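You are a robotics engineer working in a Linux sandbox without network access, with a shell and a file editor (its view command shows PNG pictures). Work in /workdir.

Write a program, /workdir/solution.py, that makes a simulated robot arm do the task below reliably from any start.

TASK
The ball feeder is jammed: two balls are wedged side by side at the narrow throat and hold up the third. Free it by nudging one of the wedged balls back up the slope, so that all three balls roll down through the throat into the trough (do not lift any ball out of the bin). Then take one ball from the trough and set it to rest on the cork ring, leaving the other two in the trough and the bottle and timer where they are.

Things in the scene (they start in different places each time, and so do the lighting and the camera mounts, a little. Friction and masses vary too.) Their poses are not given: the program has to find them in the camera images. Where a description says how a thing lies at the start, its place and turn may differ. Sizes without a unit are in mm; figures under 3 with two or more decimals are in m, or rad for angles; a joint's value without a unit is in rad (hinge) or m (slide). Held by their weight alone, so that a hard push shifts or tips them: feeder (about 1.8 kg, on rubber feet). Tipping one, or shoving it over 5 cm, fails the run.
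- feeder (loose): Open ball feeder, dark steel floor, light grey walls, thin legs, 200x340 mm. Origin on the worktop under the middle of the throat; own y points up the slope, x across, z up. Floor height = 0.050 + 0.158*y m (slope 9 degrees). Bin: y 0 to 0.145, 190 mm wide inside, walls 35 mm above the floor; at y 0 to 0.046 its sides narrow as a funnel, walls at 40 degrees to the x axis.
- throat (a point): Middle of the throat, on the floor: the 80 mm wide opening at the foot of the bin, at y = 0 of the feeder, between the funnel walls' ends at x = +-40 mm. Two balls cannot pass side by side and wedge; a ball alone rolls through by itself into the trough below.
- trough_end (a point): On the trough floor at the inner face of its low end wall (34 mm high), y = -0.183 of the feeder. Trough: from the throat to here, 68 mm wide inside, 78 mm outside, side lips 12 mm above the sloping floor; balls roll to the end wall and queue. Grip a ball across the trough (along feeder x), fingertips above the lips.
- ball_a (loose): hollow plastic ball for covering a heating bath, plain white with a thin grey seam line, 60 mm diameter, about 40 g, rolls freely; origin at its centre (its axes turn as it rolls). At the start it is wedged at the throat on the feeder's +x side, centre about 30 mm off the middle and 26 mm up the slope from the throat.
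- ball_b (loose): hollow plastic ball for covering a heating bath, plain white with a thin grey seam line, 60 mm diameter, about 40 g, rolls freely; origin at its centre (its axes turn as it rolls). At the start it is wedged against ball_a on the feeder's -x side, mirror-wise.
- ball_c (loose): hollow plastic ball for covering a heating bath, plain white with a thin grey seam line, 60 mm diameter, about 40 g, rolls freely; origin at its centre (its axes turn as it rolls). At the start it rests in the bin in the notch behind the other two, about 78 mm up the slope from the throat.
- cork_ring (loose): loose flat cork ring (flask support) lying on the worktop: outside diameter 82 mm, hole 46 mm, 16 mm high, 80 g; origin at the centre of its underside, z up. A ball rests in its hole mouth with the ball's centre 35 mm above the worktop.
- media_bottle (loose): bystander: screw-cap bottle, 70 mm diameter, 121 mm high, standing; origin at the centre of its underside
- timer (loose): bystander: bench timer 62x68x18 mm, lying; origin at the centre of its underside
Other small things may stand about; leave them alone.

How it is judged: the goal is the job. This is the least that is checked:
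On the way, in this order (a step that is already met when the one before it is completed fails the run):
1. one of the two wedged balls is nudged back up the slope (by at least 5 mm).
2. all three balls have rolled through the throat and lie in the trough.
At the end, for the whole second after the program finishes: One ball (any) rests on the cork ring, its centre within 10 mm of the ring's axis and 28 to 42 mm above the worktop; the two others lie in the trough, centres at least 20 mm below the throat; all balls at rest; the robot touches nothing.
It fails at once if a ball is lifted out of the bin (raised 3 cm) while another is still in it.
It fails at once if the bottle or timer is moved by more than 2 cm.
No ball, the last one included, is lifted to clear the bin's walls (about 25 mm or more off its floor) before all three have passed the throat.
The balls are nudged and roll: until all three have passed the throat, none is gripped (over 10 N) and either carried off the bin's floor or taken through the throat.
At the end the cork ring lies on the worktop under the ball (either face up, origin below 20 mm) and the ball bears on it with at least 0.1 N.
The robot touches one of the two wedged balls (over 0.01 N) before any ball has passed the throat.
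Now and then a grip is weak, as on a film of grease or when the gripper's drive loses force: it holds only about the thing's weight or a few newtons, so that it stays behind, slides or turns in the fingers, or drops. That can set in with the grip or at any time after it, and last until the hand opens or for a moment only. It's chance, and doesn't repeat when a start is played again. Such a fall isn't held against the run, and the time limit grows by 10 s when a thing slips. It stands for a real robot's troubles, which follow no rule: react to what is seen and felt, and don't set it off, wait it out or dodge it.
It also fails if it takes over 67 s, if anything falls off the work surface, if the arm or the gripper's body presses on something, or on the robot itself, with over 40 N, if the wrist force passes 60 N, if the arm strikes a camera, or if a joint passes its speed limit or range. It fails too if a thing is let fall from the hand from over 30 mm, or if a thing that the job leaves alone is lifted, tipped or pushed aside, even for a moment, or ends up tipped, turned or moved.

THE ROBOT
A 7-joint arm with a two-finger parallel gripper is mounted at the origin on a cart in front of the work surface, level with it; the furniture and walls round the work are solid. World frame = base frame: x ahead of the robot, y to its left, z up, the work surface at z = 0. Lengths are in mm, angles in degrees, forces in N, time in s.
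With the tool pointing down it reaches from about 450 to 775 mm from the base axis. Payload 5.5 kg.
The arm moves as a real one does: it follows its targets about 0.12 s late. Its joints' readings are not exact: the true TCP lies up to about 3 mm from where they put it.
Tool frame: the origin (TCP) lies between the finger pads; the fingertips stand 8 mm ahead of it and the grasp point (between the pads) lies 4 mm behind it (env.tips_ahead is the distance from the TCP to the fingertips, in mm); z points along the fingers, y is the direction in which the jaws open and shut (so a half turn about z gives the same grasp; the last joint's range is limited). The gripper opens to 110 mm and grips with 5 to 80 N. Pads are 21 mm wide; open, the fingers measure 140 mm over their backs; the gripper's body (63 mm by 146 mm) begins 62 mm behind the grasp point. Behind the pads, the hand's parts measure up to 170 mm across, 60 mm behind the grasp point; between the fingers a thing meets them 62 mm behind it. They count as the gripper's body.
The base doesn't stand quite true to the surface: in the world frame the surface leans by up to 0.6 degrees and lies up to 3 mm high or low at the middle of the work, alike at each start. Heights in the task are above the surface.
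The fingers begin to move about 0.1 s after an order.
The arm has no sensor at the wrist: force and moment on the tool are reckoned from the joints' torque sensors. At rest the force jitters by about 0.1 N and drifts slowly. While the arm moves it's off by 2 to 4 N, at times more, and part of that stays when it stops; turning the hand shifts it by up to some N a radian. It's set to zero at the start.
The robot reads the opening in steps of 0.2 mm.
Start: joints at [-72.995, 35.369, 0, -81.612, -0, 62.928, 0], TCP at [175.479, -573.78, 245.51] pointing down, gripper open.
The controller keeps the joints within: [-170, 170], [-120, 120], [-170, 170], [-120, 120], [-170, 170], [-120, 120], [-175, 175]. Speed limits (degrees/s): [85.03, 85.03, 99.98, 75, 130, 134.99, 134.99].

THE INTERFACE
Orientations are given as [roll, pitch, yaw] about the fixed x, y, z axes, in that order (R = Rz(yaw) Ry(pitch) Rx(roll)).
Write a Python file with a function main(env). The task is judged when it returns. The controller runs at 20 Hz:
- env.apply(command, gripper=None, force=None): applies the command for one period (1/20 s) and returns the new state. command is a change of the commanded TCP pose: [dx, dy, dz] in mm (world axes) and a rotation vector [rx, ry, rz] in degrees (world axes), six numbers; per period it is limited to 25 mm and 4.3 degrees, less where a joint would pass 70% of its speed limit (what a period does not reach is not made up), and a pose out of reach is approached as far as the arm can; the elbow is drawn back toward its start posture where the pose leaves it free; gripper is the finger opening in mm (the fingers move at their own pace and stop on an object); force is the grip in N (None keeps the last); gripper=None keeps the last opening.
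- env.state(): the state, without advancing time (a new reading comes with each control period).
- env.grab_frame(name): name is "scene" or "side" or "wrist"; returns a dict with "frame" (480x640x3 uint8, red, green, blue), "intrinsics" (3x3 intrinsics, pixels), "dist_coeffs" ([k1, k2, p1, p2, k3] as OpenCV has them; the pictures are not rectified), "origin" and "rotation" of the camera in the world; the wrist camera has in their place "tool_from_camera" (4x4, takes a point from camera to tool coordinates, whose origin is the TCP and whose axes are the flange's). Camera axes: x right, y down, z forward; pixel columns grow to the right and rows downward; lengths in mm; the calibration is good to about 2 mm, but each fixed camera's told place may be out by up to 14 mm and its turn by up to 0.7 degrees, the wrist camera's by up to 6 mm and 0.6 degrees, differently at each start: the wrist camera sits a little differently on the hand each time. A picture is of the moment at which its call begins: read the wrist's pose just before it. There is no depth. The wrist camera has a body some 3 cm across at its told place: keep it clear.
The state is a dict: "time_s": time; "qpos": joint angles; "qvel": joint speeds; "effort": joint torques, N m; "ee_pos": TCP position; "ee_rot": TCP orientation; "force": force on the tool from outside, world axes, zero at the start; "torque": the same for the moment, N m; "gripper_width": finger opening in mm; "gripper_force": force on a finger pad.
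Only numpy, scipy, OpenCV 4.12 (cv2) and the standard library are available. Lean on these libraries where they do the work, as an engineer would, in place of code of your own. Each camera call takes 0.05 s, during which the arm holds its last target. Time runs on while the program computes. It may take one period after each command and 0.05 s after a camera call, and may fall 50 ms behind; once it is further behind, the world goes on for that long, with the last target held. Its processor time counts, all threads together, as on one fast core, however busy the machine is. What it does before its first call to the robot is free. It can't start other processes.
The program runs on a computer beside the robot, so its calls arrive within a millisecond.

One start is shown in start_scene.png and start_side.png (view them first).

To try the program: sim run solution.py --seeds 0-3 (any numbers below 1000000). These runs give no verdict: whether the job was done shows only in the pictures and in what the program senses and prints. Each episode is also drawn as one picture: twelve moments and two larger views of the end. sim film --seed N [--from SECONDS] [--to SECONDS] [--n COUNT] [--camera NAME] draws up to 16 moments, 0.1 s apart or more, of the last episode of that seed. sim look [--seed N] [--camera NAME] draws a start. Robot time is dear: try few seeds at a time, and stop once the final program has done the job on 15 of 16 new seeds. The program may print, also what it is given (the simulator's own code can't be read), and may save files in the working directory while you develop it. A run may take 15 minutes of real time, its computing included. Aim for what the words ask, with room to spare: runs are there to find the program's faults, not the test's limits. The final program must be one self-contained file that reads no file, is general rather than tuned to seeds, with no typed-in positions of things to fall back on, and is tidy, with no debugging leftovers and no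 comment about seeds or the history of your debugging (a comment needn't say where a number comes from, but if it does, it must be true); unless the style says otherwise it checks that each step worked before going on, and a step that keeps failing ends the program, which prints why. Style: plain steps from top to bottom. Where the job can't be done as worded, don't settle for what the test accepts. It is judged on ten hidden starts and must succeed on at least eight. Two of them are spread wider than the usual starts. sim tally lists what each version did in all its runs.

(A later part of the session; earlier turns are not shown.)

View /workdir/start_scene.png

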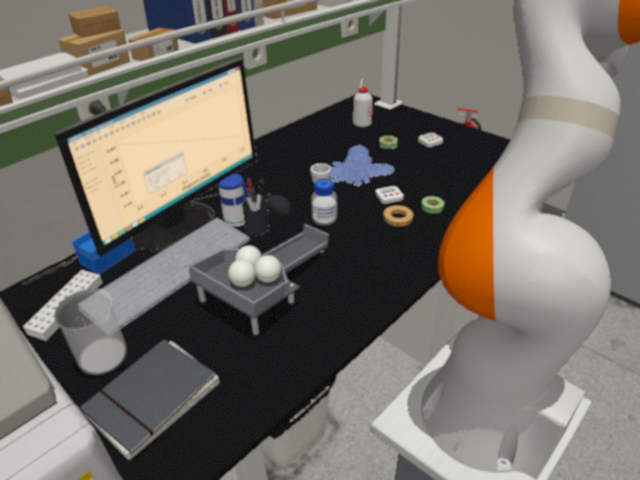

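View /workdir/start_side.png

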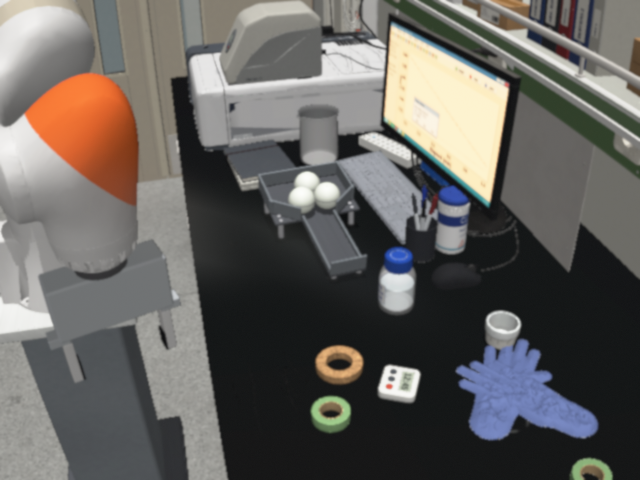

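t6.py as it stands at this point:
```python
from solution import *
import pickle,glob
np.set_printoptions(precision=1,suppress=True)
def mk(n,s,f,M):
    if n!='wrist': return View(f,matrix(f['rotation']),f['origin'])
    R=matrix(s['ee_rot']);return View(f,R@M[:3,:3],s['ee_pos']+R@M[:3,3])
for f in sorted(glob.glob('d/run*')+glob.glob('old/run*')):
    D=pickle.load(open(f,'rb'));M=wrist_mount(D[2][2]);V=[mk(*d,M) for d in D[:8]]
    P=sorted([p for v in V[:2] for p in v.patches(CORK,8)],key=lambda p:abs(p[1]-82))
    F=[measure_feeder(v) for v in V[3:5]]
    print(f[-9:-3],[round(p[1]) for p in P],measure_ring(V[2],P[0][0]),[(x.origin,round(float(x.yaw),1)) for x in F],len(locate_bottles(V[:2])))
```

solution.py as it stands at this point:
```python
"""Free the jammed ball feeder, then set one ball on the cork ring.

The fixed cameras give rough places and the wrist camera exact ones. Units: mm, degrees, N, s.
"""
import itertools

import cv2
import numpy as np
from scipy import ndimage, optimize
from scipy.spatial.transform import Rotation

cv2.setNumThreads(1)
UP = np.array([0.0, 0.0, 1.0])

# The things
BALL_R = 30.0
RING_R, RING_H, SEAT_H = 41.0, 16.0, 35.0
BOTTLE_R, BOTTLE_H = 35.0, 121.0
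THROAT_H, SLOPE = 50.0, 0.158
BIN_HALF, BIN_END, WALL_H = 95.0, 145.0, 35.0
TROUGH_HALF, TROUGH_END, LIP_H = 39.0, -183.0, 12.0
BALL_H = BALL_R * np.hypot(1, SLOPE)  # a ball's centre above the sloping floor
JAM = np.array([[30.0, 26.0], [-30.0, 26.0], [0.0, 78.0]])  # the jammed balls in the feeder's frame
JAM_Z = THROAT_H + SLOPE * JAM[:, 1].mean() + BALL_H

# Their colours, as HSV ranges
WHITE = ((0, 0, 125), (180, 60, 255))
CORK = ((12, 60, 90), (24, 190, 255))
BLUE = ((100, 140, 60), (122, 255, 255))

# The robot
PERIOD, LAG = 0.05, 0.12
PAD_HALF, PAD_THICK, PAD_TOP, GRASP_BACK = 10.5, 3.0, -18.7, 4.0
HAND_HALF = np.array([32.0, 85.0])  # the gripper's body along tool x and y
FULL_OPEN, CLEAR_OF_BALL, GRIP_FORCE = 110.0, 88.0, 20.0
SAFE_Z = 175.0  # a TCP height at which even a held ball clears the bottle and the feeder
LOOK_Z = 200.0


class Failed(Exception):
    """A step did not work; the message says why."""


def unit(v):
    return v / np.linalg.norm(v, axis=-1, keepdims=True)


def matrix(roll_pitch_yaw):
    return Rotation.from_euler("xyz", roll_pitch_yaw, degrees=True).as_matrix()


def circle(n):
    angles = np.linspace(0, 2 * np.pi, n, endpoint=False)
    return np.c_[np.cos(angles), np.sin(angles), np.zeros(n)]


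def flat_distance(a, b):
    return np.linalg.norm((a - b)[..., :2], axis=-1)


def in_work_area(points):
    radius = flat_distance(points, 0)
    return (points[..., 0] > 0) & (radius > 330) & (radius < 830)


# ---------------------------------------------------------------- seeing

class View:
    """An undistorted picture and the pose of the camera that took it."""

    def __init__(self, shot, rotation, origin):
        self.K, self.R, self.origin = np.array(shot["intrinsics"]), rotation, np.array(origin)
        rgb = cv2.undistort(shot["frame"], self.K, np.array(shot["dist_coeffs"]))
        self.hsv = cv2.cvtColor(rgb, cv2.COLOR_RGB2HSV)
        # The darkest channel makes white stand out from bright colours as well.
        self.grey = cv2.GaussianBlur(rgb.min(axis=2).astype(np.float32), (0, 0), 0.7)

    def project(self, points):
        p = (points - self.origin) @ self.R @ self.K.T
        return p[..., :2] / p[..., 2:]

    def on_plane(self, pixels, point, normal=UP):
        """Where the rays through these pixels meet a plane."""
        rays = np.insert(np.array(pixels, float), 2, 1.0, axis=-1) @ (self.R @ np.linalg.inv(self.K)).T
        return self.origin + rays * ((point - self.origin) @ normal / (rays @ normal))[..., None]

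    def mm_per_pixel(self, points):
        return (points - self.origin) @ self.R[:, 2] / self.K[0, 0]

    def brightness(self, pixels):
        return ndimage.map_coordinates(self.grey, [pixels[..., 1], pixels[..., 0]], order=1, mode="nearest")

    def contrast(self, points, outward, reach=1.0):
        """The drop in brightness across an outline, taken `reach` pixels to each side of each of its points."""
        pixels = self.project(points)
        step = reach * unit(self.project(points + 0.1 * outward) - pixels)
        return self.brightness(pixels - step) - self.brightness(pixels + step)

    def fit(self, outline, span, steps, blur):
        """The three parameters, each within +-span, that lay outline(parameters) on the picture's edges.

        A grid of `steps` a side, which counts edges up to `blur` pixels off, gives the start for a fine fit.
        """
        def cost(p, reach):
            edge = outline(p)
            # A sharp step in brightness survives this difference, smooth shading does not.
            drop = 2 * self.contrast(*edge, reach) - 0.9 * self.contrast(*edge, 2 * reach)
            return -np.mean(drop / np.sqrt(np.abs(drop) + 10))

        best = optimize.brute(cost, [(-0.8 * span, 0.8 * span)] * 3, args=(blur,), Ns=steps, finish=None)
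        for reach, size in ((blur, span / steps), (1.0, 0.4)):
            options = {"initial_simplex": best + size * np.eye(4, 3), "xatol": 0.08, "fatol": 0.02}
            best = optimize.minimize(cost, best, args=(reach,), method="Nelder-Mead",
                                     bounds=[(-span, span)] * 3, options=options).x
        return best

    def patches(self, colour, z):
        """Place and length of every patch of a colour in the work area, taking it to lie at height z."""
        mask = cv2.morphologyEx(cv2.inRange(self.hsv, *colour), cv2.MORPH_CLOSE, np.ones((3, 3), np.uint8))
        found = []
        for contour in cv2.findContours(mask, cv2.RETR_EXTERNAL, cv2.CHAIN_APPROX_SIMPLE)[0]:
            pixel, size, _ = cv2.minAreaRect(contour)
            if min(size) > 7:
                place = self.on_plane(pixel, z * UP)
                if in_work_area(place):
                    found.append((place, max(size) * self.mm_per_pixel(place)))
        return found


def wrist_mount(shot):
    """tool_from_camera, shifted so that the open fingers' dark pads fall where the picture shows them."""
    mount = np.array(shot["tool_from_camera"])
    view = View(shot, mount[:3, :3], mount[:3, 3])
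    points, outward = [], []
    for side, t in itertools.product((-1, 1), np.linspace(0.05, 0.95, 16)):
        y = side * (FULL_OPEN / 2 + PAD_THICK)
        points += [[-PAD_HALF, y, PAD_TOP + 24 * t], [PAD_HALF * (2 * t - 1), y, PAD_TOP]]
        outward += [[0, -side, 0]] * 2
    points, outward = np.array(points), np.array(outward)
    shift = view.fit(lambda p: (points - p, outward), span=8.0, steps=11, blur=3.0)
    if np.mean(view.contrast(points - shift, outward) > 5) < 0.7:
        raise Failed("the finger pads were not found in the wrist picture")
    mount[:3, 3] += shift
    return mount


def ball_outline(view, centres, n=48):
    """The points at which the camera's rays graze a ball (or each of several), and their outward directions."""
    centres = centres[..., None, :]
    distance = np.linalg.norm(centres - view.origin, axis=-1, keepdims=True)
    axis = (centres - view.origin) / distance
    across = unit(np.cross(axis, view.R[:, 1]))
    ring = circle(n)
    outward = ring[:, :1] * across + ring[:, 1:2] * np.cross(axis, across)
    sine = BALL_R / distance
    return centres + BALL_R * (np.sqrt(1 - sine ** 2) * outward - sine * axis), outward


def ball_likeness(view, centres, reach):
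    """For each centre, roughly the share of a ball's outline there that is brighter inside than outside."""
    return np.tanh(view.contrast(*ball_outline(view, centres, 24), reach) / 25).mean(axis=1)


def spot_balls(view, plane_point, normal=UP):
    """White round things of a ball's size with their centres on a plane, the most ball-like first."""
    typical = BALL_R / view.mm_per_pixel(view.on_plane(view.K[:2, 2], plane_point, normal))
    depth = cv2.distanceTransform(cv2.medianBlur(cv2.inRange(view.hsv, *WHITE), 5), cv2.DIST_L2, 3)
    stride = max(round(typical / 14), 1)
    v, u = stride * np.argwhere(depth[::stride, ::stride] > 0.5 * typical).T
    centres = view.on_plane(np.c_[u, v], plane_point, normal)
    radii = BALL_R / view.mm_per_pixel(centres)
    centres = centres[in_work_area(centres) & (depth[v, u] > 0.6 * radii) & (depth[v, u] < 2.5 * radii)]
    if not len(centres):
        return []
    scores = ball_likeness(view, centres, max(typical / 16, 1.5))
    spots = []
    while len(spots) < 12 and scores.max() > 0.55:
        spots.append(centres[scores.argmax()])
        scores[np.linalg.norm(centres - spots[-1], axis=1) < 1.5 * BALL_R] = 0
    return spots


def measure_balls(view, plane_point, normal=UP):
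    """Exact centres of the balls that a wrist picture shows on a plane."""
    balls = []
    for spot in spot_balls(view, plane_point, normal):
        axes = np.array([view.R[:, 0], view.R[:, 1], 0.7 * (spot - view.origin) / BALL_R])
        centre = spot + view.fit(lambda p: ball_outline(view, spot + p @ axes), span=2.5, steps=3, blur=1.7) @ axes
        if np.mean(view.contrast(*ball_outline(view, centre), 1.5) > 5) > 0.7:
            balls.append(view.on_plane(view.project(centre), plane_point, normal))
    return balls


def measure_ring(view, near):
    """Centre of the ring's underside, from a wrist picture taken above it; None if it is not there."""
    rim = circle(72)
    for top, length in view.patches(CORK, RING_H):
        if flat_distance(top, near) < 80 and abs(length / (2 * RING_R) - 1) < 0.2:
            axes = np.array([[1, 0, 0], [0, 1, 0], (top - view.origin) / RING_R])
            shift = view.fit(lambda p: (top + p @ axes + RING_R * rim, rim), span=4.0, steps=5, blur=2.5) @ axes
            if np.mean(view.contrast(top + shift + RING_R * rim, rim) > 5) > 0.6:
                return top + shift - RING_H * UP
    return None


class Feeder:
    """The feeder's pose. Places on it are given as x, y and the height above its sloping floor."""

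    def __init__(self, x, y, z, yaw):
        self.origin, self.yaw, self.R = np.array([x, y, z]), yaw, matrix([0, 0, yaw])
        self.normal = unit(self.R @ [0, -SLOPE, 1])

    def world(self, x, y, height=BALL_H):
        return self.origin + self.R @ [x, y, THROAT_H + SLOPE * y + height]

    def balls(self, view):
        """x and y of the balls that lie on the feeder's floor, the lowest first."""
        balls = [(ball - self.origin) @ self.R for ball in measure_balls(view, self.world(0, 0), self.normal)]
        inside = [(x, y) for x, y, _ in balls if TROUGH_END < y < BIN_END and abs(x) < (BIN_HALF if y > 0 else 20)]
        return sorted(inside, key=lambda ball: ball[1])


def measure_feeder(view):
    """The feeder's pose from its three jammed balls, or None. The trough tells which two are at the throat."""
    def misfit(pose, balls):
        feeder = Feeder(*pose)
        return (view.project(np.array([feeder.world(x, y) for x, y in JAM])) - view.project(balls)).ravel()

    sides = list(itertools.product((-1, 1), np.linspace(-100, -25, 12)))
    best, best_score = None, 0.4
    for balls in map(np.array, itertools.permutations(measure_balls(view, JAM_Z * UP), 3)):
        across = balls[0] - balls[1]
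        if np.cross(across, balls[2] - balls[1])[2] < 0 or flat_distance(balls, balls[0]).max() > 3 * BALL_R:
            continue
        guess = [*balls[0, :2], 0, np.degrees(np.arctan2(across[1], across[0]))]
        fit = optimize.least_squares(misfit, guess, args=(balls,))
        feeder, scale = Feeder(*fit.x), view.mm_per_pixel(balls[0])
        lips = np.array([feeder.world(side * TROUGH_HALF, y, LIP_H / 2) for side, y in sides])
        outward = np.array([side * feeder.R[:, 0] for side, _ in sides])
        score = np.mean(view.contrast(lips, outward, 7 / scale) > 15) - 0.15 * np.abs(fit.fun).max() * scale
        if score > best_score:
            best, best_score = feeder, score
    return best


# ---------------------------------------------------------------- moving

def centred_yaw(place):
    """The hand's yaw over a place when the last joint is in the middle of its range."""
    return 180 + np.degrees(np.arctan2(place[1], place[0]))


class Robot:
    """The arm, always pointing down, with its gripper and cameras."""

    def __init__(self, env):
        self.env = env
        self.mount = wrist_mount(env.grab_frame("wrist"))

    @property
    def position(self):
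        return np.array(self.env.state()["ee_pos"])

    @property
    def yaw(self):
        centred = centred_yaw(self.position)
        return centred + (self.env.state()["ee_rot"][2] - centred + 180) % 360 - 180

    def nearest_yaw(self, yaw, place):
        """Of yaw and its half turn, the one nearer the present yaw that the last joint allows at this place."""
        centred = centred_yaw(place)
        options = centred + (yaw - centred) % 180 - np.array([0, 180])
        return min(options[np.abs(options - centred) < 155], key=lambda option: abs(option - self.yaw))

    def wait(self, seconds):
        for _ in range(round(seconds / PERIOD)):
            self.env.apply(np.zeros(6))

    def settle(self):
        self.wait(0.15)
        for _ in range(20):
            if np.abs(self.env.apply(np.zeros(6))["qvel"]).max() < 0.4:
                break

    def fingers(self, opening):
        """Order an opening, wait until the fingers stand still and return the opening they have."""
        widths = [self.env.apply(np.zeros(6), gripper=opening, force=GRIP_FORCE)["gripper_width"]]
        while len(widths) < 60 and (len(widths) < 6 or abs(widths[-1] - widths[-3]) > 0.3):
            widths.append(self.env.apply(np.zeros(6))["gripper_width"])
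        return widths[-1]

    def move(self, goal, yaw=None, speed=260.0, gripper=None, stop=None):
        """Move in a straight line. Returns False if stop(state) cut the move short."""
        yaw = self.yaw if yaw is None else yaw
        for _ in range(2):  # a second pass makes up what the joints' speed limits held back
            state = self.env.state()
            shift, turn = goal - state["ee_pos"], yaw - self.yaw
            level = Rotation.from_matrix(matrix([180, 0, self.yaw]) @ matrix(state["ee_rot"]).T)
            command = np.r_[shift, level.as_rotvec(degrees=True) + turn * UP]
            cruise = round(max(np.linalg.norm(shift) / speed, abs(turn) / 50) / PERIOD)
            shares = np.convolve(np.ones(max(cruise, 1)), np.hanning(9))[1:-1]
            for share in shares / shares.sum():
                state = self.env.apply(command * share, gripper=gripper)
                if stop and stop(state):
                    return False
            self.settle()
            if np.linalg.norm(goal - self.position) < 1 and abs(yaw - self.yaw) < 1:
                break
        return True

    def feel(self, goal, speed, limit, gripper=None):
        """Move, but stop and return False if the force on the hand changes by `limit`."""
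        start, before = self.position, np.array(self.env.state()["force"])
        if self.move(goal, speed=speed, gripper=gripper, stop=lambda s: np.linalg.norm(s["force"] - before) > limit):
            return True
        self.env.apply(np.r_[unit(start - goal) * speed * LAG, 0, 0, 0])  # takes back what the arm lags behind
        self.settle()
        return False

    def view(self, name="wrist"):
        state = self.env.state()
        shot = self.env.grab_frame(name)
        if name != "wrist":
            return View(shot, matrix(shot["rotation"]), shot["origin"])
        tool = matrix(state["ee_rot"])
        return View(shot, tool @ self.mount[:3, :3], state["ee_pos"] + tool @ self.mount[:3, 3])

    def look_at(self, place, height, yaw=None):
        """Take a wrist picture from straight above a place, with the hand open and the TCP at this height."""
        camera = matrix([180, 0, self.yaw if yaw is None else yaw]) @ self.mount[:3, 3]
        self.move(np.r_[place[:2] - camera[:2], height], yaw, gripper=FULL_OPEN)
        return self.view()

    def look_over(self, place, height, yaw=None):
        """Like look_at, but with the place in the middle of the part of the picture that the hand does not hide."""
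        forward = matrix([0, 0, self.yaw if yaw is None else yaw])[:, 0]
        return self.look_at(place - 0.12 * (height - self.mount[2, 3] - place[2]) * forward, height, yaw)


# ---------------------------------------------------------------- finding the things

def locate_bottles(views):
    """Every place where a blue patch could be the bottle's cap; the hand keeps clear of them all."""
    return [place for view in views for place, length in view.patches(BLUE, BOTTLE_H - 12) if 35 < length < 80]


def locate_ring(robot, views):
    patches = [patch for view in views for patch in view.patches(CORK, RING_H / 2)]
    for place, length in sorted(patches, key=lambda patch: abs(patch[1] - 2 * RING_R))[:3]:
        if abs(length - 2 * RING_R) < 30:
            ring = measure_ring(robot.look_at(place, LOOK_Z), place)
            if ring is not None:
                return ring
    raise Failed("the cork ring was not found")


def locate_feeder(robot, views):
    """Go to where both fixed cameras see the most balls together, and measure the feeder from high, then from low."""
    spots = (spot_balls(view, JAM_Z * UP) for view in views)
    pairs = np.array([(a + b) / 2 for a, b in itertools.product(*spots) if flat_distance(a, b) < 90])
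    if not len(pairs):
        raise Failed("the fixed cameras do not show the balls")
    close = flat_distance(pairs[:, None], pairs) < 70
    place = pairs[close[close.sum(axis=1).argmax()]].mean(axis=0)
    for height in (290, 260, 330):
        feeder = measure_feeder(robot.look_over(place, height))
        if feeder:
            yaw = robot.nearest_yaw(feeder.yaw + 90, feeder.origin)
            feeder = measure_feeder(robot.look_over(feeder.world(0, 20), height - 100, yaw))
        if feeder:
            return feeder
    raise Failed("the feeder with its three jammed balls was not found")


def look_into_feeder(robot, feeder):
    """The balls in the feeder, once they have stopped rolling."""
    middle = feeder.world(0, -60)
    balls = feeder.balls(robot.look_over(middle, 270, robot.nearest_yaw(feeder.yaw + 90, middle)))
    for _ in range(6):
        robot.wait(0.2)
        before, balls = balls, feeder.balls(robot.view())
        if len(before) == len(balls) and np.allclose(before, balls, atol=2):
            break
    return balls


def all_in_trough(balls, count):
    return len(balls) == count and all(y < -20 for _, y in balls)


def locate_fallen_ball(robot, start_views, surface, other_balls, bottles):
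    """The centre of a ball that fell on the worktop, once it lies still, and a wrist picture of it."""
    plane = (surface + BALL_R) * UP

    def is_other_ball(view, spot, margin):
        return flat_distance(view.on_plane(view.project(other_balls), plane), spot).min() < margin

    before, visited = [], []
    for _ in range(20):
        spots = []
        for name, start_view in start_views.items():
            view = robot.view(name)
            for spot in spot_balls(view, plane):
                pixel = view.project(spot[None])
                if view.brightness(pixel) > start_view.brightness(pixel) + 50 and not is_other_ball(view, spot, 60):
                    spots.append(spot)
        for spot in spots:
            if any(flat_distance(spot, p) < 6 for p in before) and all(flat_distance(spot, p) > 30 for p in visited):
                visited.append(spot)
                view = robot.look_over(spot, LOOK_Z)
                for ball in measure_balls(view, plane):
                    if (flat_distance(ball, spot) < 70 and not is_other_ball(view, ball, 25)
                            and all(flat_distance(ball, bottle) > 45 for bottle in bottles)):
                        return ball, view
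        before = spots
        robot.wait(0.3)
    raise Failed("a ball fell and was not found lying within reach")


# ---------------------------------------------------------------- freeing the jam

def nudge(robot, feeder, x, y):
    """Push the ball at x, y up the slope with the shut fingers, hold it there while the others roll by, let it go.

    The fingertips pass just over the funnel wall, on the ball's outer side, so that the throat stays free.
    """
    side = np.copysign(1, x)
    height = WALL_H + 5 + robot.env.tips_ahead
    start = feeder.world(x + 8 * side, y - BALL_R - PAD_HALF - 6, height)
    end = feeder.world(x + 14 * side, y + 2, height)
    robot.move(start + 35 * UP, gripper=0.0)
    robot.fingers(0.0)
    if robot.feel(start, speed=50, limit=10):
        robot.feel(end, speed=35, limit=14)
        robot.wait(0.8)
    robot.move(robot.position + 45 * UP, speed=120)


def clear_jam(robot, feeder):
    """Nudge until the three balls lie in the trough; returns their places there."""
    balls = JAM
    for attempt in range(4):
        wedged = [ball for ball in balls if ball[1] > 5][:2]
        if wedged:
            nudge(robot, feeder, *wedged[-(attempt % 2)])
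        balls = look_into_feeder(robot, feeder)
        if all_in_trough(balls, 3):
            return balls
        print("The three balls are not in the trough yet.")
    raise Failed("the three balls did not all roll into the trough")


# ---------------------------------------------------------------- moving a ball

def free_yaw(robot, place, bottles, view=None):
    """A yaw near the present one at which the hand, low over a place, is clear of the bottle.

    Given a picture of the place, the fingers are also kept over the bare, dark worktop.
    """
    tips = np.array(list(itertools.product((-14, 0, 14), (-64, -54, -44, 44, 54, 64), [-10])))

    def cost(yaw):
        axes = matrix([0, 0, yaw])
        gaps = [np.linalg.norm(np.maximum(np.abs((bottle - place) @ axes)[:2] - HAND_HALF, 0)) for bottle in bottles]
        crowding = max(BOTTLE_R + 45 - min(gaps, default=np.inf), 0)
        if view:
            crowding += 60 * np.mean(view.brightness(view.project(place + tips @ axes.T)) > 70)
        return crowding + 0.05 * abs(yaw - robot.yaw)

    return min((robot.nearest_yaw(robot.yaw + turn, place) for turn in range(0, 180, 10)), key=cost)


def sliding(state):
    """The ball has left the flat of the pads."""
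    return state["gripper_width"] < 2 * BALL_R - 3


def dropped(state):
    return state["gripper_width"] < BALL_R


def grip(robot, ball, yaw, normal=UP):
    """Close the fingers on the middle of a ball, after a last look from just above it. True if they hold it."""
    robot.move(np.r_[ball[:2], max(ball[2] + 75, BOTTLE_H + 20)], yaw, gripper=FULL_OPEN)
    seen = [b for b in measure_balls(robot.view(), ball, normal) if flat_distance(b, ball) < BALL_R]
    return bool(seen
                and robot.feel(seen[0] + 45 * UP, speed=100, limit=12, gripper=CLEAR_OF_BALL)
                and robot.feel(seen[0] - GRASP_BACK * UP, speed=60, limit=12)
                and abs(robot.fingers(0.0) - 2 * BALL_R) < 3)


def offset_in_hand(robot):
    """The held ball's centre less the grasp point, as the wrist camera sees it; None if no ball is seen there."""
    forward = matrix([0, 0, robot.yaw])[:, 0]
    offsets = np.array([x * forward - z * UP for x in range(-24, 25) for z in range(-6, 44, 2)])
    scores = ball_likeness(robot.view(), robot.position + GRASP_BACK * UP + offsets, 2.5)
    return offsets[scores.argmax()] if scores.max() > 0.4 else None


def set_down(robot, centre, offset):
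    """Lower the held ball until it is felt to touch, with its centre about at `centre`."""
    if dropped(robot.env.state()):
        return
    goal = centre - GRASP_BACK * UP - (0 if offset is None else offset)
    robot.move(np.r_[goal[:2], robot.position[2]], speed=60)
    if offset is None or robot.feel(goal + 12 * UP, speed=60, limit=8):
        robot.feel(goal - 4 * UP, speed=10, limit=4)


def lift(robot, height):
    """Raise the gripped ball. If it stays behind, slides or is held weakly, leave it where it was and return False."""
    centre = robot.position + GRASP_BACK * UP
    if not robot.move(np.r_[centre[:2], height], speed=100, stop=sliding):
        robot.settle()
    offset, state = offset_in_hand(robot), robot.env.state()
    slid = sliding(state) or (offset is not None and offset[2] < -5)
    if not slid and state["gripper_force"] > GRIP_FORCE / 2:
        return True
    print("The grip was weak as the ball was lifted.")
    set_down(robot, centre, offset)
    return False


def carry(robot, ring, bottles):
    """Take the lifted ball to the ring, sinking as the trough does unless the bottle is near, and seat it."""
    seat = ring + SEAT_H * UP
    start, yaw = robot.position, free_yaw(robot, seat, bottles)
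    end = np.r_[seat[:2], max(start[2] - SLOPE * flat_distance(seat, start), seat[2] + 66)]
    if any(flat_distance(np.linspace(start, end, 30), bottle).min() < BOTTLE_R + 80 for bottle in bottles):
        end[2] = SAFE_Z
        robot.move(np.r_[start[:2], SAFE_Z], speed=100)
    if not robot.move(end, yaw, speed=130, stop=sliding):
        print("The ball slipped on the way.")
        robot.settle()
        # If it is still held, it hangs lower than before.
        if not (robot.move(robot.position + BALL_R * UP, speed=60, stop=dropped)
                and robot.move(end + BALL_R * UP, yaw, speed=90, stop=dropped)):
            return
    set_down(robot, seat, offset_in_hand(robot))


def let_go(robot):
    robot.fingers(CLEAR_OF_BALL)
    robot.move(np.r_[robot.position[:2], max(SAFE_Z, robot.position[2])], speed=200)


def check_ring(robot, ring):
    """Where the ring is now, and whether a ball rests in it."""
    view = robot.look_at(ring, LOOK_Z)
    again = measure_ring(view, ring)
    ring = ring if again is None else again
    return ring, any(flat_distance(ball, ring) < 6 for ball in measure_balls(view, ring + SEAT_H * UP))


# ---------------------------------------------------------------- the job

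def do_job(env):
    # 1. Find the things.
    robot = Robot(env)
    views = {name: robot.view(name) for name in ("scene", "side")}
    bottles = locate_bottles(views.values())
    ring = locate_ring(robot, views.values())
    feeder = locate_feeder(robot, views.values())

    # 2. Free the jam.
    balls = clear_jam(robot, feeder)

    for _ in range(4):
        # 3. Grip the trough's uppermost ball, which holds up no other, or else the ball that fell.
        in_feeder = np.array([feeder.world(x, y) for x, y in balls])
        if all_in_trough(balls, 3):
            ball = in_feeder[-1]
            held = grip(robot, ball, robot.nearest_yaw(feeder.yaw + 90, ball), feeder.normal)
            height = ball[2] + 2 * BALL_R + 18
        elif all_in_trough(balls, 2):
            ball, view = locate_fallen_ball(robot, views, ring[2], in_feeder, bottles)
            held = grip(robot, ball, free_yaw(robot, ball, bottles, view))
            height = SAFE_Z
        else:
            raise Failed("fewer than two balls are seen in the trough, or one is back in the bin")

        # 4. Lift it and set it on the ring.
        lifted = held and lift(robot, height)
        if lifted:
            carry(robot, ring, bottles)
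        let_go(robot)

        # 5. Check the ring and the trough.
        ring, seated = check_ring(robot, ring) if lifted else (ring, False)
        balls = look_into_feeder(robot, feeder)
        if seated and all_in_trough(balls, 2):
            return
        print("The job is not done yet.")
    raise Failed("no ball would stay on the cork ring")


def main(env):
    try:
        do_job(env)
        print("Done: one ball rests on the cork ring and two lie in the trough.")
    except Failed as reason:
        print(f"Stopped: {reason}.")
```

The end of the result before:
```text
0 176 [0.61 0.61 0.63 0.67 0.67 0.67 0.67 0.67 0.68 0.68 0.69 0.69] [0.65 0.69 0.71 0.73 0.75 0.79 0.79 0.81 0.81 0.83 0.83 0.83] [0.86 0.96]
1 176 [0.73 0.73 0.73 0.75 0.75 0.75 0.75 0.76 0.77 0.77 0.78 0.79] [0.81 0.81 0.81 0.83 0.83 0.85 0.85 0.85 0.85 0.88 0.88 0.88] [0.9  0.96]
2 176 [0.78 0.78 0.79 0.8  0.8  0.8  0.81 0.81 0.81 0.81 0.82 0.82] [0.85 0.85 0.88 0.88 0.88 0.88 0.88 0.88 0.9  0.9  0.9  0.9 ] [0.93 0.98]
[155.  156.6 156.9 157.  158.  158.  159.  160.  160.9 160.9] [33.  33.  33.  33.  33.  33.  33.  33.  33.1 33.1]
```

```bash
cd /workdir; python3 - <<'E'
s=open('solution.py').read()
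s=s.replace('''        # The darkest channel makes white stand out from bright colours as well.
        self.grey = cv2.GaussianBlur(rgb.min(axis=2).astype(np.float32), (0, 0), 0.7)
''','''        # The darkest channel sets white apart from bright colours, warmth a shaded ball from the bluish steel.
        warmth = np.clip(rgb[..., 0].astype(np.float32) - rgb[..., 2], -25, 25)
        self.grey = cv2.GaussianBlur(rgb.min(axis=2) + 2 * warmth, (0, 0), 0.7)
''')
s=s.replace("WHITE = ((0, 0, 125), (180, 60, 255))","WHITE = ((0, 0, 105), (180, 70, 255))")
s=s.replace('''    depth = cv2.distanceTransform(cv2.medianBlur(cv2.inRange(view.hsv, *WHITE), 5), cv2.DIST_L2, 3)
''','''    white = cv2.morphologyEx(cv2.inRange(view.hsv, *WHITE), cv2.MORPH_CLOSE, np.ones((5, 5), np.uint8))
    depth = cv2.distanceTransform(white, cv2.DIST_L2, 3)
''').replace("< 2.5 * radii","< 3.5 * radii")
s=s.replace('''    return bool(seen
                and robot.feel(seen[0] + 45 * UP, speed=100, limit=12, gripper=CLEAR_OF_BALL)
                and robot.feel(seen[0] - GRASP_BACK * UP, speed=60, limit=12)
                and abs(robot.fingers(0.0) - 2 * BALL_R) < 3)
''','''    ball = seen[0] if seen else ball
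    return (robot.feel(ball + 45 * UP, speed=100, limit=12, gripper=CLEAR_OF_BALL)
            and robot.feel(ball - GRASP_BACK * UP, speed=60, limit=12)
            and abs(robot.fingers(0.0) - 2 * BALL_R) < 3)
''')
s=s.replace("view.project(place + tips @ axes.T)) > 70","view.project(place + tips @ axes.T)) > 80")
open('solution.py','w').write(s)
E
cat > t6.py <<'E'
from solution import *
import pickle,glob,time
np.set_printoptions(precision=1,suppress=True,linewidth=220)
def mk(n,s,f,M,gain=1):
    f=dict(f);f['frame']=np.clip(f['frame']*float(gain),0,255).astype('u1')
    if n!='wrist': return View(f,matrix(f['rotation']),f['origin'])
    R=matrix(s['ee_rot']);return View(f,R@M[:3,:3],s['ee_pos']+R@M[:3,3])
class E:
    def __init__(s,st):s.st=st
    def state(s):return s.st
class Rb(Robot):
    def __init__(s,st,v):s.env=E(st);s.v=v
    def view(s):return s.v
for f in sorted(glob.glob('d/r*')+glob.glob('old/run*')):
  D=pickle.load(open(f,'rb'))
  if 'rec' in f: D=D[1:]
  for gain in (1,.75):
    M=wrist_mount(D[2][2]);V=[mk(*d,M,gain) for d in D]
    P=sorted([p for v in V[:2] for p in v.patches(CORK,8)],key=lambda p:abs(p[1]-82))
    F=[measure_feeder(v) for v in V[3:5]];ring=measure_ring(V[2],P[0][0])
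    spots = [spot_balls(view, JAM_Z * UP) for view in V[:2]]
    pairs = np.array([(a + b) / 2 for a, b in itertools.product(*spots) if flat_distance(a, b) < 90])
    close = flat_distance(pairs[:, None], pairs) < 70;pl=pairs[close[close.sum(axis=1).argmax()]].mean(axis=0)
    good=flat_distance(pairs,F[1].world(0,43))<70
    cnt=''.join(str(len(F[1].balls(v))) for d,v in zip(D[5:],V[5:]) if d[0]=='wrist' and d[1]['ee_pos'][2]>260)
    off=[offset_in_hand(Rb(d[1],v)) for d,v in zip(D,V) if 50<d[1]['gripper_width']<70 and d[1]['gripper_force']>5]
    on=[round(float(min([flat_distance(b,ring) for b in measure_balls(v,ring+35*UP)],default=999))) for d,v in zip(D[5:],V[5:]) if d[0]=='wrist' and 170<d[1]['ee_pos'][2]<205]
    print(f[-9:-3],gain,M[:3,3],ring,[np.r_[x.origin,x.yaw] for x in F][1],F[0].origin[2].round(1),'pairs',good.sum(),close[~good].sum(1).max(initial=0),'err',flat_distance(pl,F[1].world(0,43)).round(),cnt,[None if o is None else float(o[2]) for o in off],on)
E
python3 t6.py
```

```text
218658 1 [ -69.    30.2 -129.5] [ 438.5 -268.7    6.3] [542.4 112.7   6.2   0.2] 5.9 pairs 6 0 err 8.0 33333 [] []
218658 0.75 [ -69.    30.2 -129.5] [ 438.6 -268.7    6.1] [542.4 112.7   6.2   0.2] 5.9 pairs 4 0 err 11.0 33333 [] []
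-17247 1 [ -75.4   26.7 -131.7] [ 432.5 -418.5    5.5] [550.1 -42.5   5.2 -16.6] 5.4 pairs 5 1 err 21.0 332222 [0.0, 2.0, 4.0] [71, 72, 999, 2]
-17247 0.75 [ -75.4   26.7 -131.7] [ 432.5 -418.5    5.6] [550.1 -42.5   5.2 -16.6] 5.7 pairs 5 1 err 22.0 332222 [0.0, 2.0, 2.0] [71, 72, 999, 9]
-14350 1 [ -68.7   24.5 -126.6] [ 399.6 -208.9    7. ] [541.   54.4   5.9 -11.6] 6.0 pairs 6 0 err 16.0 3322222222 [0.0] [999, 154, 999, 155, 999, 154, 999]
-14350 0.75 [ -68.7   24.5 -126.6] [ 399.7 -208.9    7. ] [541.   54.5   5.9 -11.6] 6.0 pairs 6 0 err 18.0 3322222222 [0.0] [999, 154, 999, 154, 999, 154, 999]
-13871 1 [ -72.8   21.  -129.3] [ 333.1 -279.     0.4] [599.4 101.8   6.   15.2] 6.0 pairs 9 1 err 5.0 33333333 [] []
-13871 0.75 [ -72.8   21.  -129.3] [ 333.  -278.9    0.4] [599.5 101.7   6.   15.2] 6.2 pairs 9 1 err 4.0 33333333 [] []
-15340 1 [ -70.2   25.2 -127.8] [ 408.3 -237.6    5.3] [610.9 -67.8   5.3   2.4] 5.3 pairs 9 0 err 7.0 33333 [] []
-15340 0.75 [ -70.2   25.2 -127.8] [ 408.3 -237.6    5.1] [610.9 -67.8   5.3   2.4] 5.2 pairs 6 0 err 16.0 33333 [] []
-16556 1 [ -75.3   25.8 -130.7] [ 615.6 -294.7    5.2] [520.2  31.4   5.1 -14.9] 4.7 pairs 5 0 err 33.0 333 [] []
-16556 0.75 [ -75.3   25.8 -130.7] [ 615.6 -294.7    5.4] [520.2  31.4   5.1 -14.9] 4.5 pairs 5 0 err 32.0 333 [] []
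-14775 1 [ -69.2   25.1 -135. ] [ 471.  -229.2    2.4] [557.   72.9   5.9 -14.5] 6.0 pairs 9 0 err 6.0 3322 [] [0]
-14775 0.75 [ -69.2   25.1 -135. ] [ 470.9 -229.3    5.2] [557.   72.8   6.1 -14.4] 6.0 pairs 6 0 err 15.0 3322 [] [999]
-14761 1 [ -66.6   26.4 -132.7] [ 541.9 -351.6    5.4] [534.1 -11.8   5.1  -8.3] 5.5 pairs 7 1 err 11.0 3322 [] [7]
-14761 0.75 [ -66.6   26.4 -132.7] [ 541.8 -351.6    5.7] [534.1 -11.8   5.   -8.4] 5.4 pairs 7 0 err 10.0 3322 [] [7]
-17441 1 [ -70.6   23.4 -128.7] [ 630.3 -318.     5.3] [441.3  79.7   5.6  -9.6] 5.4 pairs 8 0 err 17.0 3322 [] [0]
-17441 0.75 [ -70.6   23.4 -128.7] [ 630.3 -318.1    4.9] [441.3  79.7   5.6  -9.6] 5.3 pairs 6 0 err 29.0 3322 [] [999]
-13870 1 [ -70.7   26.9 -126. ] [ 374.7 -231.3    5.9] [523.8  23.    5.7  -4.3] 5.1 pairs 6 1 err 21.0 333322 [] [6]
-13870 0.75 [ -70.7   26.9 -126. ] [ 374.7 -231.3    5.9] [523.8  23.1   5.4  -4.4] 4.7 pairs 6 1 err 21.0 333322 [] [6]
-16859 1 [ -72.3   22.8 -128.6] [ 568.5 -392.7    6.1] [479.7 -19.7   4.7   9.1] 5.0 pairs 9 1 err 20.0 3333322 [0.0, -2.0, -0.0, -0.0] [174, 1]
-16859 0.75 [ -72.3   22.8 -128.6] [ 568.5 -392.6    6.3] [479.6 -19.6   4.6   9.2] 5.2 pairs 6 1 err 29.0 3333322 [0.0, 0.0, -0.0, 2.0] [999, 9]
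-17161 1 [ -74.1   21.2 -133.4] [ 379.9 -317.6    7.1] [502.5 -84.9   5.2 -12.3] 5.8 pairs 6 1 err 11.0 3322 [-2.0, -0.0, -2.0] [1]
-17161 0.75 [ -74.1   21.2 -133.4] [ 379.9 -317.6    7.1] [502.5 -84.9   5.1 -12.3] 5.7 pairs 4 2 err 18.0 3322 [-2.0, -0.0, -0.0] [10]
-16669 1 [ -70.5   27.4 -128.3] [ 527.4 -395.1    0.6] [488.3 -22.7   4.4   9. ] 4.1 pairs 9 0 err 13.0 3322 [0.0] [11]
-16669 0.75 [ -70.5   27.4 -128.3] [ 527.4 -395.2    0.3] [488.4 -22.7   4.3   9.1] 4.1 pairs 9 0 err 16.0 3322 [0.0] [999]
-17247 1 [ -75.4   26.7 -131.7] [ 432.5 -418.4    5.9] [550.1 -42.5   5.3 -16.6] 5.3 pairs 5 1 err 21.0 3333322 [0.0, -2.0, -2.0] [999, 1]
-17247 0.75 [ -75.4   26.7 -131.7] [ 432.5 -418.4    5.8] [550.1 -42.5   5.2 -16.6] 5.4 pairs 5 1 err 21.0 3333322 [-2.0, -2.0, -2.0] [999, 6]
```

```bash
cd /workdir; python3 - <<'E'
s=open('solution.py').read()
s=s.replace('''        warmth = np.clip(rgb[..., 0].astype(np.float32) - rgb[..., 2], -25, 25)
''','''        paleness = np.clip((60 - self.hsv[..., 1].astype(np.float32)) / 25, 0, 1)
        warmth = paleness * np.clip(rgb[..., 0].astype(np.float32) - rgb[..., 2], -25, 25)
''')
open('solution.py','w').write(s)
E
python3 t6.py
```

```text
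218658 1 [ -68.9   30.2 -129.5] [ 438.6 -268.6    0.6] [542.5 112.8   6.2   0.2] 5.9 pairs 6 0 err 8.0 33333 [] []
218658 0.75 [ -68.9   30.2 -129.5] [ 438.6 -268.6    0.5] [542.4 112.7   6.4   0.2] 6.0 pairs 4 0 err 11.0 33333 [] []
-17247 1 [ -75.4   26.7 -131.7] [ 432.4 -418.7   -0.5] [550.1 -42.5   5.5 -16.6] 5.7 pairs 5 1 err 21.0 332222 [0.0, 2.0, 2.0] [73, 73, 999, 3]
-17247 0.75 [ -75.4   26.7 -131.7] [ 432.4 -418.7   -0.5] [550.1 -42.4   5.2 -16.6] 5.3 pairs 5 1 err 22.0 332222 [0.0, 2.0, 2.0] [73, 73, 999, 3]
-14350 1 [ -68.7   24.5 -126.6] [ 399.5 -209.     0.7] [541.   54.4   5.9 -11.6] 6.0 pairs 6 0 err 16.0 3322222222 [0.0] [999, 154, 999, 154, 999, 154, 999]
-14350 0.75 [ -68.7   24.5 -126.6] [ 399.5 -209.     0.7] [541.   54.5   5.9 -11.6] 6.0 pairs 6 0 err 18.0 3322222222 [0.0] [999, 154, 999, 154, 999, 154, 999]
-13871 1 [ -72.8   21.  -129.3] [ 333.1 -278.9    0.4] [599.4 101.8   6.   15.2] 6.0 pairs 9 1 err 5.0 33333333 [] []
-13871 0.75 [ -72.8   21.  -129.3] [ 333.1 -278.9    0.2] [599.5 101.7   6.   15.2] 6.2 pairs 9 1 err 4.0 33333333 [] []
-15340 1 [ -70.2   25.2 -127.8] [ 408.2 -237.6   -0.2] [610.9 -67.8   5.3   2.4] 5.3 pairs 9 0 err 7.0 33333 [] []
-15340 0.75 [ -70.2   25.2 -127.8] [ 408.2 -237.5   -0.1] [610.9 -67.8   5.3   2.4] 5.2 pairs 6 0 err 16.0 33333 [] []
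-16556 1 [ -75.3   25.8 -130.7] [ 616.  -295.3   -0. ] [520.3  31.4   5.1 -14.9] 4.7 pairs 5 0 err 33.0 333 [] []
-16556 0.75 [ -75.3   25.8 -130.7] [ 616.  -295.3   -0. ] [520.3  31.4   5.2 -14.9] 4.6 pairs 5 0 err 32.0 333 [] []
-14775 1 [ -69.2   25.1 -135. ] [ 471.  -229.3    1.1] [557.   72.9   5.9 -14.5] 6.0 pairs 9 0 err 6.0 3322 [] [0]
-14775 0.75 [ -69.2   25.1 -135. ] [ 470.9 -229.3    1.4] [557.   72.8   6.1 -14.4] 6.0 pairs 6 0 err 15.0 3322 [] [0]
-14761 1 [ -66.6   26.4 -132.7] [ 541.9 -352.1    0.3] [534.1 -11.8   5.2  -8.3] 5.7 pairs 7 1 err 11.0 3322 [] [0]
-14761 0.75 [ -66.6   26.4 -132.7] [ 541.9 -352.     0.1] [534.1 -11.8   5.   -8.3] 5.6 pairs 7 0 err 10.0 3322 [] [0]
-17441 1 [ -70.5   23.3 -128.8] [ 630.4 -318.4   -0.6] [441.4  79.8   5.6  -9.6] 5.4 pairs 8 0 err 17.0 3322 [] [1]
-17441 0.75 [ -70.5   23.3 -128.8] [ 630.4 -318.4   -0.5] [441.3  79.8   5.6  -9.6] 5.3 pairs 6 0 err 29.0 3322 [] [1]
-13870 1 [ -70.7   26.9 -126. ] [ 374.1 -231.4    0.6] [523.8  23.    5.7  -4.3] 5.1 pairs 6 1 err 21.0 333322 [] [0]
-13870 0.75 [ -70.7   26.9 -126. ] [ 374.  -231.4    0.2] [523.8  23.1   5.4  -4.4] 4.7 pairs 6 1 err 21.0 333322 [] [0]
-16859 1 [ -72.3   22.8 -128.6] [ 568.5 -392.5   -0.4] [479.6 -19.7   4.8   9.1] 5.0 pairs 8 1 err 12.0 3333322 [0.0, -2.0, -0.0, -0.0] [999, 1]
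-16859 0.75 [ -72.3   22.8 -128.6] [ 568.5 -392.5   -0.3] [479.6 -19.7   4.6   9.2] 5.1 pairs 6 0 err 29.0 3333322 [0.0, 0.0, -0.0, -0.0] [999, 1]
-17161 1 [ -74.1   21.2 -133.4] [ 379.8 -317.8    0.4] [502.4 -84.9   5.2 -12.3] 5.9 pairs 6 1 err 11.0 3322 [-2.0, -0.0, -0.0] [1]
-17161 0.75 [ -74.1   21.2 -133.4] [ 379.8 -317.8    0.6] [502.5 -84.9   5.3 -12.3] 5.6 pairs 6 1 err 11.0 3322 [-2.0, -0.0, -0.0] [1]
-16669 1 [ -70.5   27.4 -128.3] [ 527.4 -395.1    0.6] [488.3 -22.7   4.4   9. ] 4.1 pairs 9 0 err 13.0 3322 [0.0] [2]
-16669 0.75 [ -70.5   27.4 -128.3] [ 527.4 -395.2    0.3] [488.4 -22.7   4.3   9.1] 4.1 pairs 9 0 err 16.0 3322 [0.0] [2]
-17247 1 [ -75.4   26.7 -131.7] [ 432.4 -418.8   -0.6] [550.1 -42.5   5.3 -16.6] 5.3 pairs 5 1 err 21.0 3333322 [0.0, -2.0, -2.0] [999, 2]
-17247 0.75 [ -75.4   26.7 -131.7] [ 432.4 -418.8   -0.8] [550.1 -42.5   5.2 -16.6] 5.4 pairs 5 1 err 21.0 3333322 [-2.0, -2.0, -2.0] [999, 2]
```

```bash
cd /workdir; sim run solution.py --seeds 105 | grep -v drawn; sim run solution.py --seeds 200-207 | grep -v "drawn\|printed"
```

```text
seed 105: ran (35.43 s, 1.07 s of it while the program computed)
  peaks (forces smoothed over 0.04 s; joint_speed as a share of its limit): {'wrist_N': 6.53, 'joint_speed': 0.41}
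  printed:
    Done: one ball rests on the cork ring and two lie in the trough.
1 run
seed 200: ran (33.29 s, 1.14 s of it while the program computed)
  peaks (forces smoothed over 0.04 s; joint_speed as a share of its limit): {'wrist_N': 6.08, 'joint_speed': 0.4}
    Done: one ball rests on the cork ring and two lie in the trough.
seed 201: ran (36.58 s, 1.83 s of it while the program computed)
  peaks (forces smoothed over 0.04 s; joint_speed as a share of its limit): {'wrist_N': 2.6, 'joint_speed': 0.48}
    Done: one ball rests on the cork ring and two lie in the trough.
seed 202: ran (35.78 s, 0.97 s of it while the program computed)
  peaks (forces smoothed over 0.04 s; joint_speed as a share of its limit): {'wrist_N': 4.77, 'joint_speed': 0.52}
    Done: one ball rests on the cork ring and two lie in the trough.
seed 203: ran (33.42 s, 1.07 s of it while the program computed)
  peaks (forces smoothed over 0.04 s; joint_speed as a share of its limit): {'wrist_N': 5.82, 'joint_speed': 0.41}
    Done: one ball rests on the cork ring and two lie in the trough.
seed 204: ran (36.61 s, 1.56 s of it while the program computed)
  peaks (forces smoothed over 0.04 s; joint_speed as a share of its limit): {'wrist_N': 6.9, 'joint_speed': 0.39}
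    Done: one ball rests on the cork ring and two lie in the trough.
seed 205: ran (32.95 s, 1.15 s of it while the program computed)
  peaks (forces smoothed over 0.04 s; joint_speed as a share of its limit): {'wrist_N': 7.68, 'joint_speed': 0.43}
    Done: one ball rests on the cork ring and two lie in the trough.
seed 206: ran (33.07 s, 0.92 s of it while the program computed)
  peaks (forces smoothed over 0.04 s; joint_speed as a share of its limit): {'wrist_N': 6.82, 'joint_speed': 0.41}
    Done: one ball rests on the cork ring and two lie in the trough.
seed 207: ran (33.74 s, 1.04 s of it while the program computed)
  peaks (forces smoothed over 0.04 s; joint_speed as a share of its limit): {'wrist_N': 9.42, 'joint_speed': 0.42}
    Done: one ball rests on the cork ring and two lie in the trough.
8 run
```

```bash
cd /workdir; sim run solution.py --seeds 208-215 | grep -v "drawn\|printed"; python3 -c "
import cv2,glob,numpy as np
I=[]
for s in range(200,216):
    im=cv2.imread(glob.glob(f'pics/film_*_{s}.png')[0])[675:,600:][100:400,130:530].copy();cv2.putText(im,str(s),(5,25),0,.8,(0,255,255),2);I.append(im)
cv2.imwrite('m.png',np.vstack([np.hstack(I[i:i+4]) for i in range(0,16,4)]))"
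```

View /workdir/m.png

```text
seed 208: ran (34.4 s, 0.75 s of it while the program computed)
  peaks (forces smoothed over 0.04 s; joint_speed as a share of its limit): {'wrist_N': 6.84, 'joint_speed': 0.4}
    Done: one ball rests on the cork ring and two lie in the trough.
seed 209: ran (37.8 s, 1.15 s of it while the program computed)
  peaks (forces smoothed over 0.04 s; joint_speed as a share of its limit): {'wrist_N': 6.15, 'joint_speed': 0.39}
    Done: one ball rests on the cork ring and two lie in the trough.
seed 210: ran (34.81 s, 1.06 s of it while the program computed)
  peaks (forces smoothed over 0.04 s; joint_speed as a share of its limit): {'wrist_N': 14.25, 'joint_speed': 0.48}
    Done: one ball rests on the cork ring and two lie in the trough.
seed 211: ran (35.67 s, 1.32 s of it while the program computed)
  peaks (forces smoothed over 0.04 s; joint_speed as a share of its limit): {'wrist_N': 11.17, 'joint_speed': 0.41}
    Done: one ball rests on the cork ring and two lie in the trough.
seed 212: ran (34.49 s, 1.09 s of it while the program computed)
  peaks (forces smoothed over 0.04 s; joint_speed as a share of its limit): {'wrist_N': 4.66, 'joint_speed': 0.52}
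    Done: one ball rests on the cork ring and two lie in the trough.
seed 213: ran (33.01 s, 1.06 s of it while the program computed)
  peaks (forces smoothed over 0.04 s; joint_speed as a share of its limit): {'wrist_N': 2.6, 'joint_speed': 0.42}
    Done: one ball rests on the cork ring and two lie in the trough.
seed 214: ran (34.02 s, 0.77 s of it while the program computed)
  peaks (forces smoothed over 0.04 s; joint_speed as a share of its limit): {'wrist_N': 3.93, 'joint_speed': 0.51}
    Done: one ball rests on the cork ring and two lie in the trough.
seed 215: ran (33.07 s, 0.97 s of it while the program computed)
  peaks (forces smoothed over 0.04 s; joint_speed as a share of its limit): {'wrist_N': 7.86, 'joint_speed': 0.52}
    Done: one ball rests on the cork ring and two lie in the trough.
8 run
```

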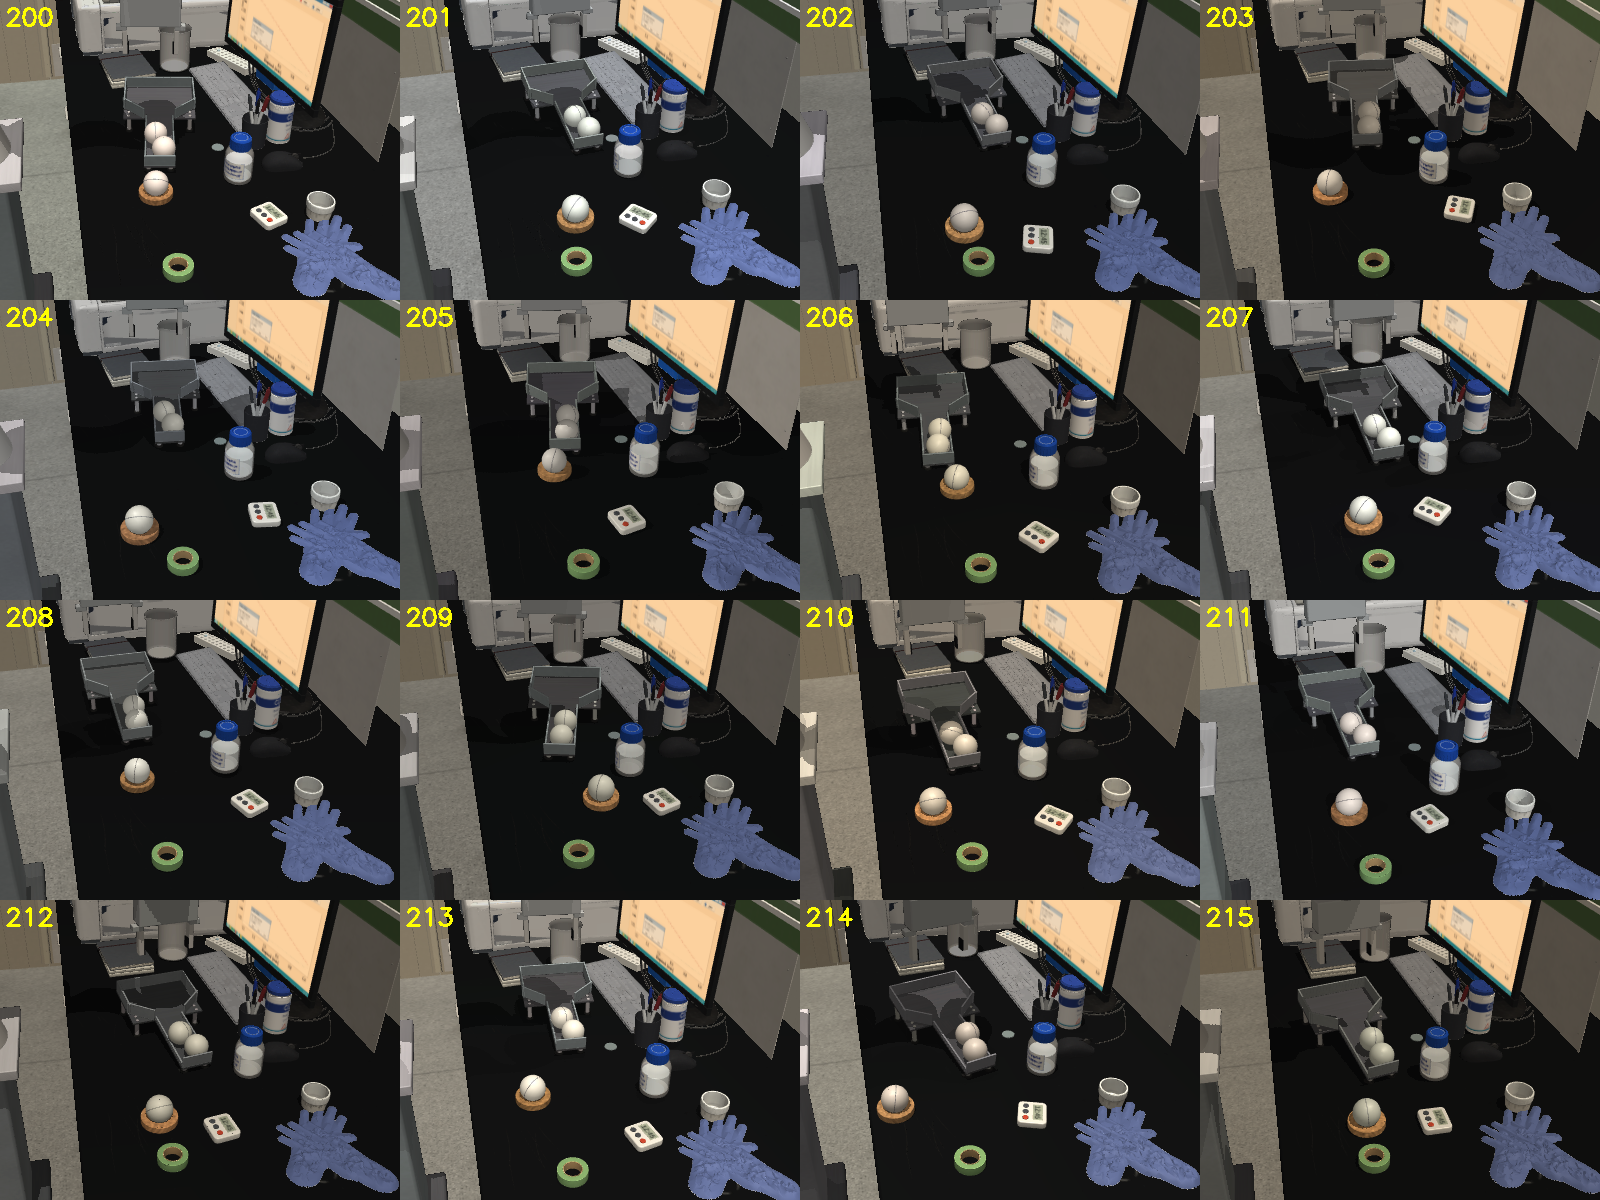

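```bash
cd /workdir; sim tally; grep -n "DBG\|seed\|pickle\|open(" solution.py; awk 'length>120' solution.py | wc -l; wc -l solution.py; rm -rf drop_*.py rec.py rec.txt harness.txt t.py t[2-7].py z.py top.py show.py probe.py vis.py d old m.png __pycache__; ls
```

```text
versions 1-3: 7 runs
version 4, vis.py: 3 runs, on seeds 1-3; peak wrist force 17 N, highest fall 0 mm, largest shift of a thing to be left alone 0 mm
version 5, vis.py: 4 runs, on seeds 4-7; peak wrist force 12 N, highest fall 0 mm, largest shift of a thing to be left alone 0 mm
version 6, drop_8.py: 1 runs, on seeds 8; peak wrist force 3 N, highest fall 44 mm, largest shift of a thing to be left alone 0 mm
version 7, drop_9.py: 1 runs, on seeds 9; peak wrist force 60 N, highest fall 12 mm, largest shift of a thing to be left alone 0 mm
version 8, drop_10.py: 1 runs, on seeds 10; peak wrist force 3 N, highest fall 52 mm, largest shift of a thing to be left alone 0 mm
version 9, drop_9.py: 1 runs, on seeds 9; peak wrist force 18 N, highest fall 15 mm, largest shift of a thing to be left alone 0 mm
version 10, drop_11.py: 2 runs, on seeds 11; peak wrist force 10 N, highest fall 63 mm, largest shift of a thing to be left alone 0 mm
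version 11, drop_12.py: 1 runs, on seeds 12; peak wrist force 3 N, highest fall 535 mm, largest shift of a thing to be left alone 0 mm
version 12, drop_13.py: 1 runs, on seeds 13; peak wrist force 8 N, highest fall 73 mm, largest shift of a thing to be left alone 0 mm
version 13, solution.py: 8 runs, on seeds 100-107; peak wrist force 11 N, highest fall 0 mm, largest shift of a thing to be left alone 0 mm
version 14, rec.py: 1 runs, on seeds 105; peak wrist force 3 N, highest fall 0 mm, largest shift of a thing to be left alone 0 mm
version 15, solution.py as it stands: 17 runs, on seeds 105,200-215; peak wrist force 14 N, highest fall 0 mm, largest shift of a thing to be left alone 0 mm
0
605 solution.py
pics
solution.py
start_scene.png
start_side.png
```

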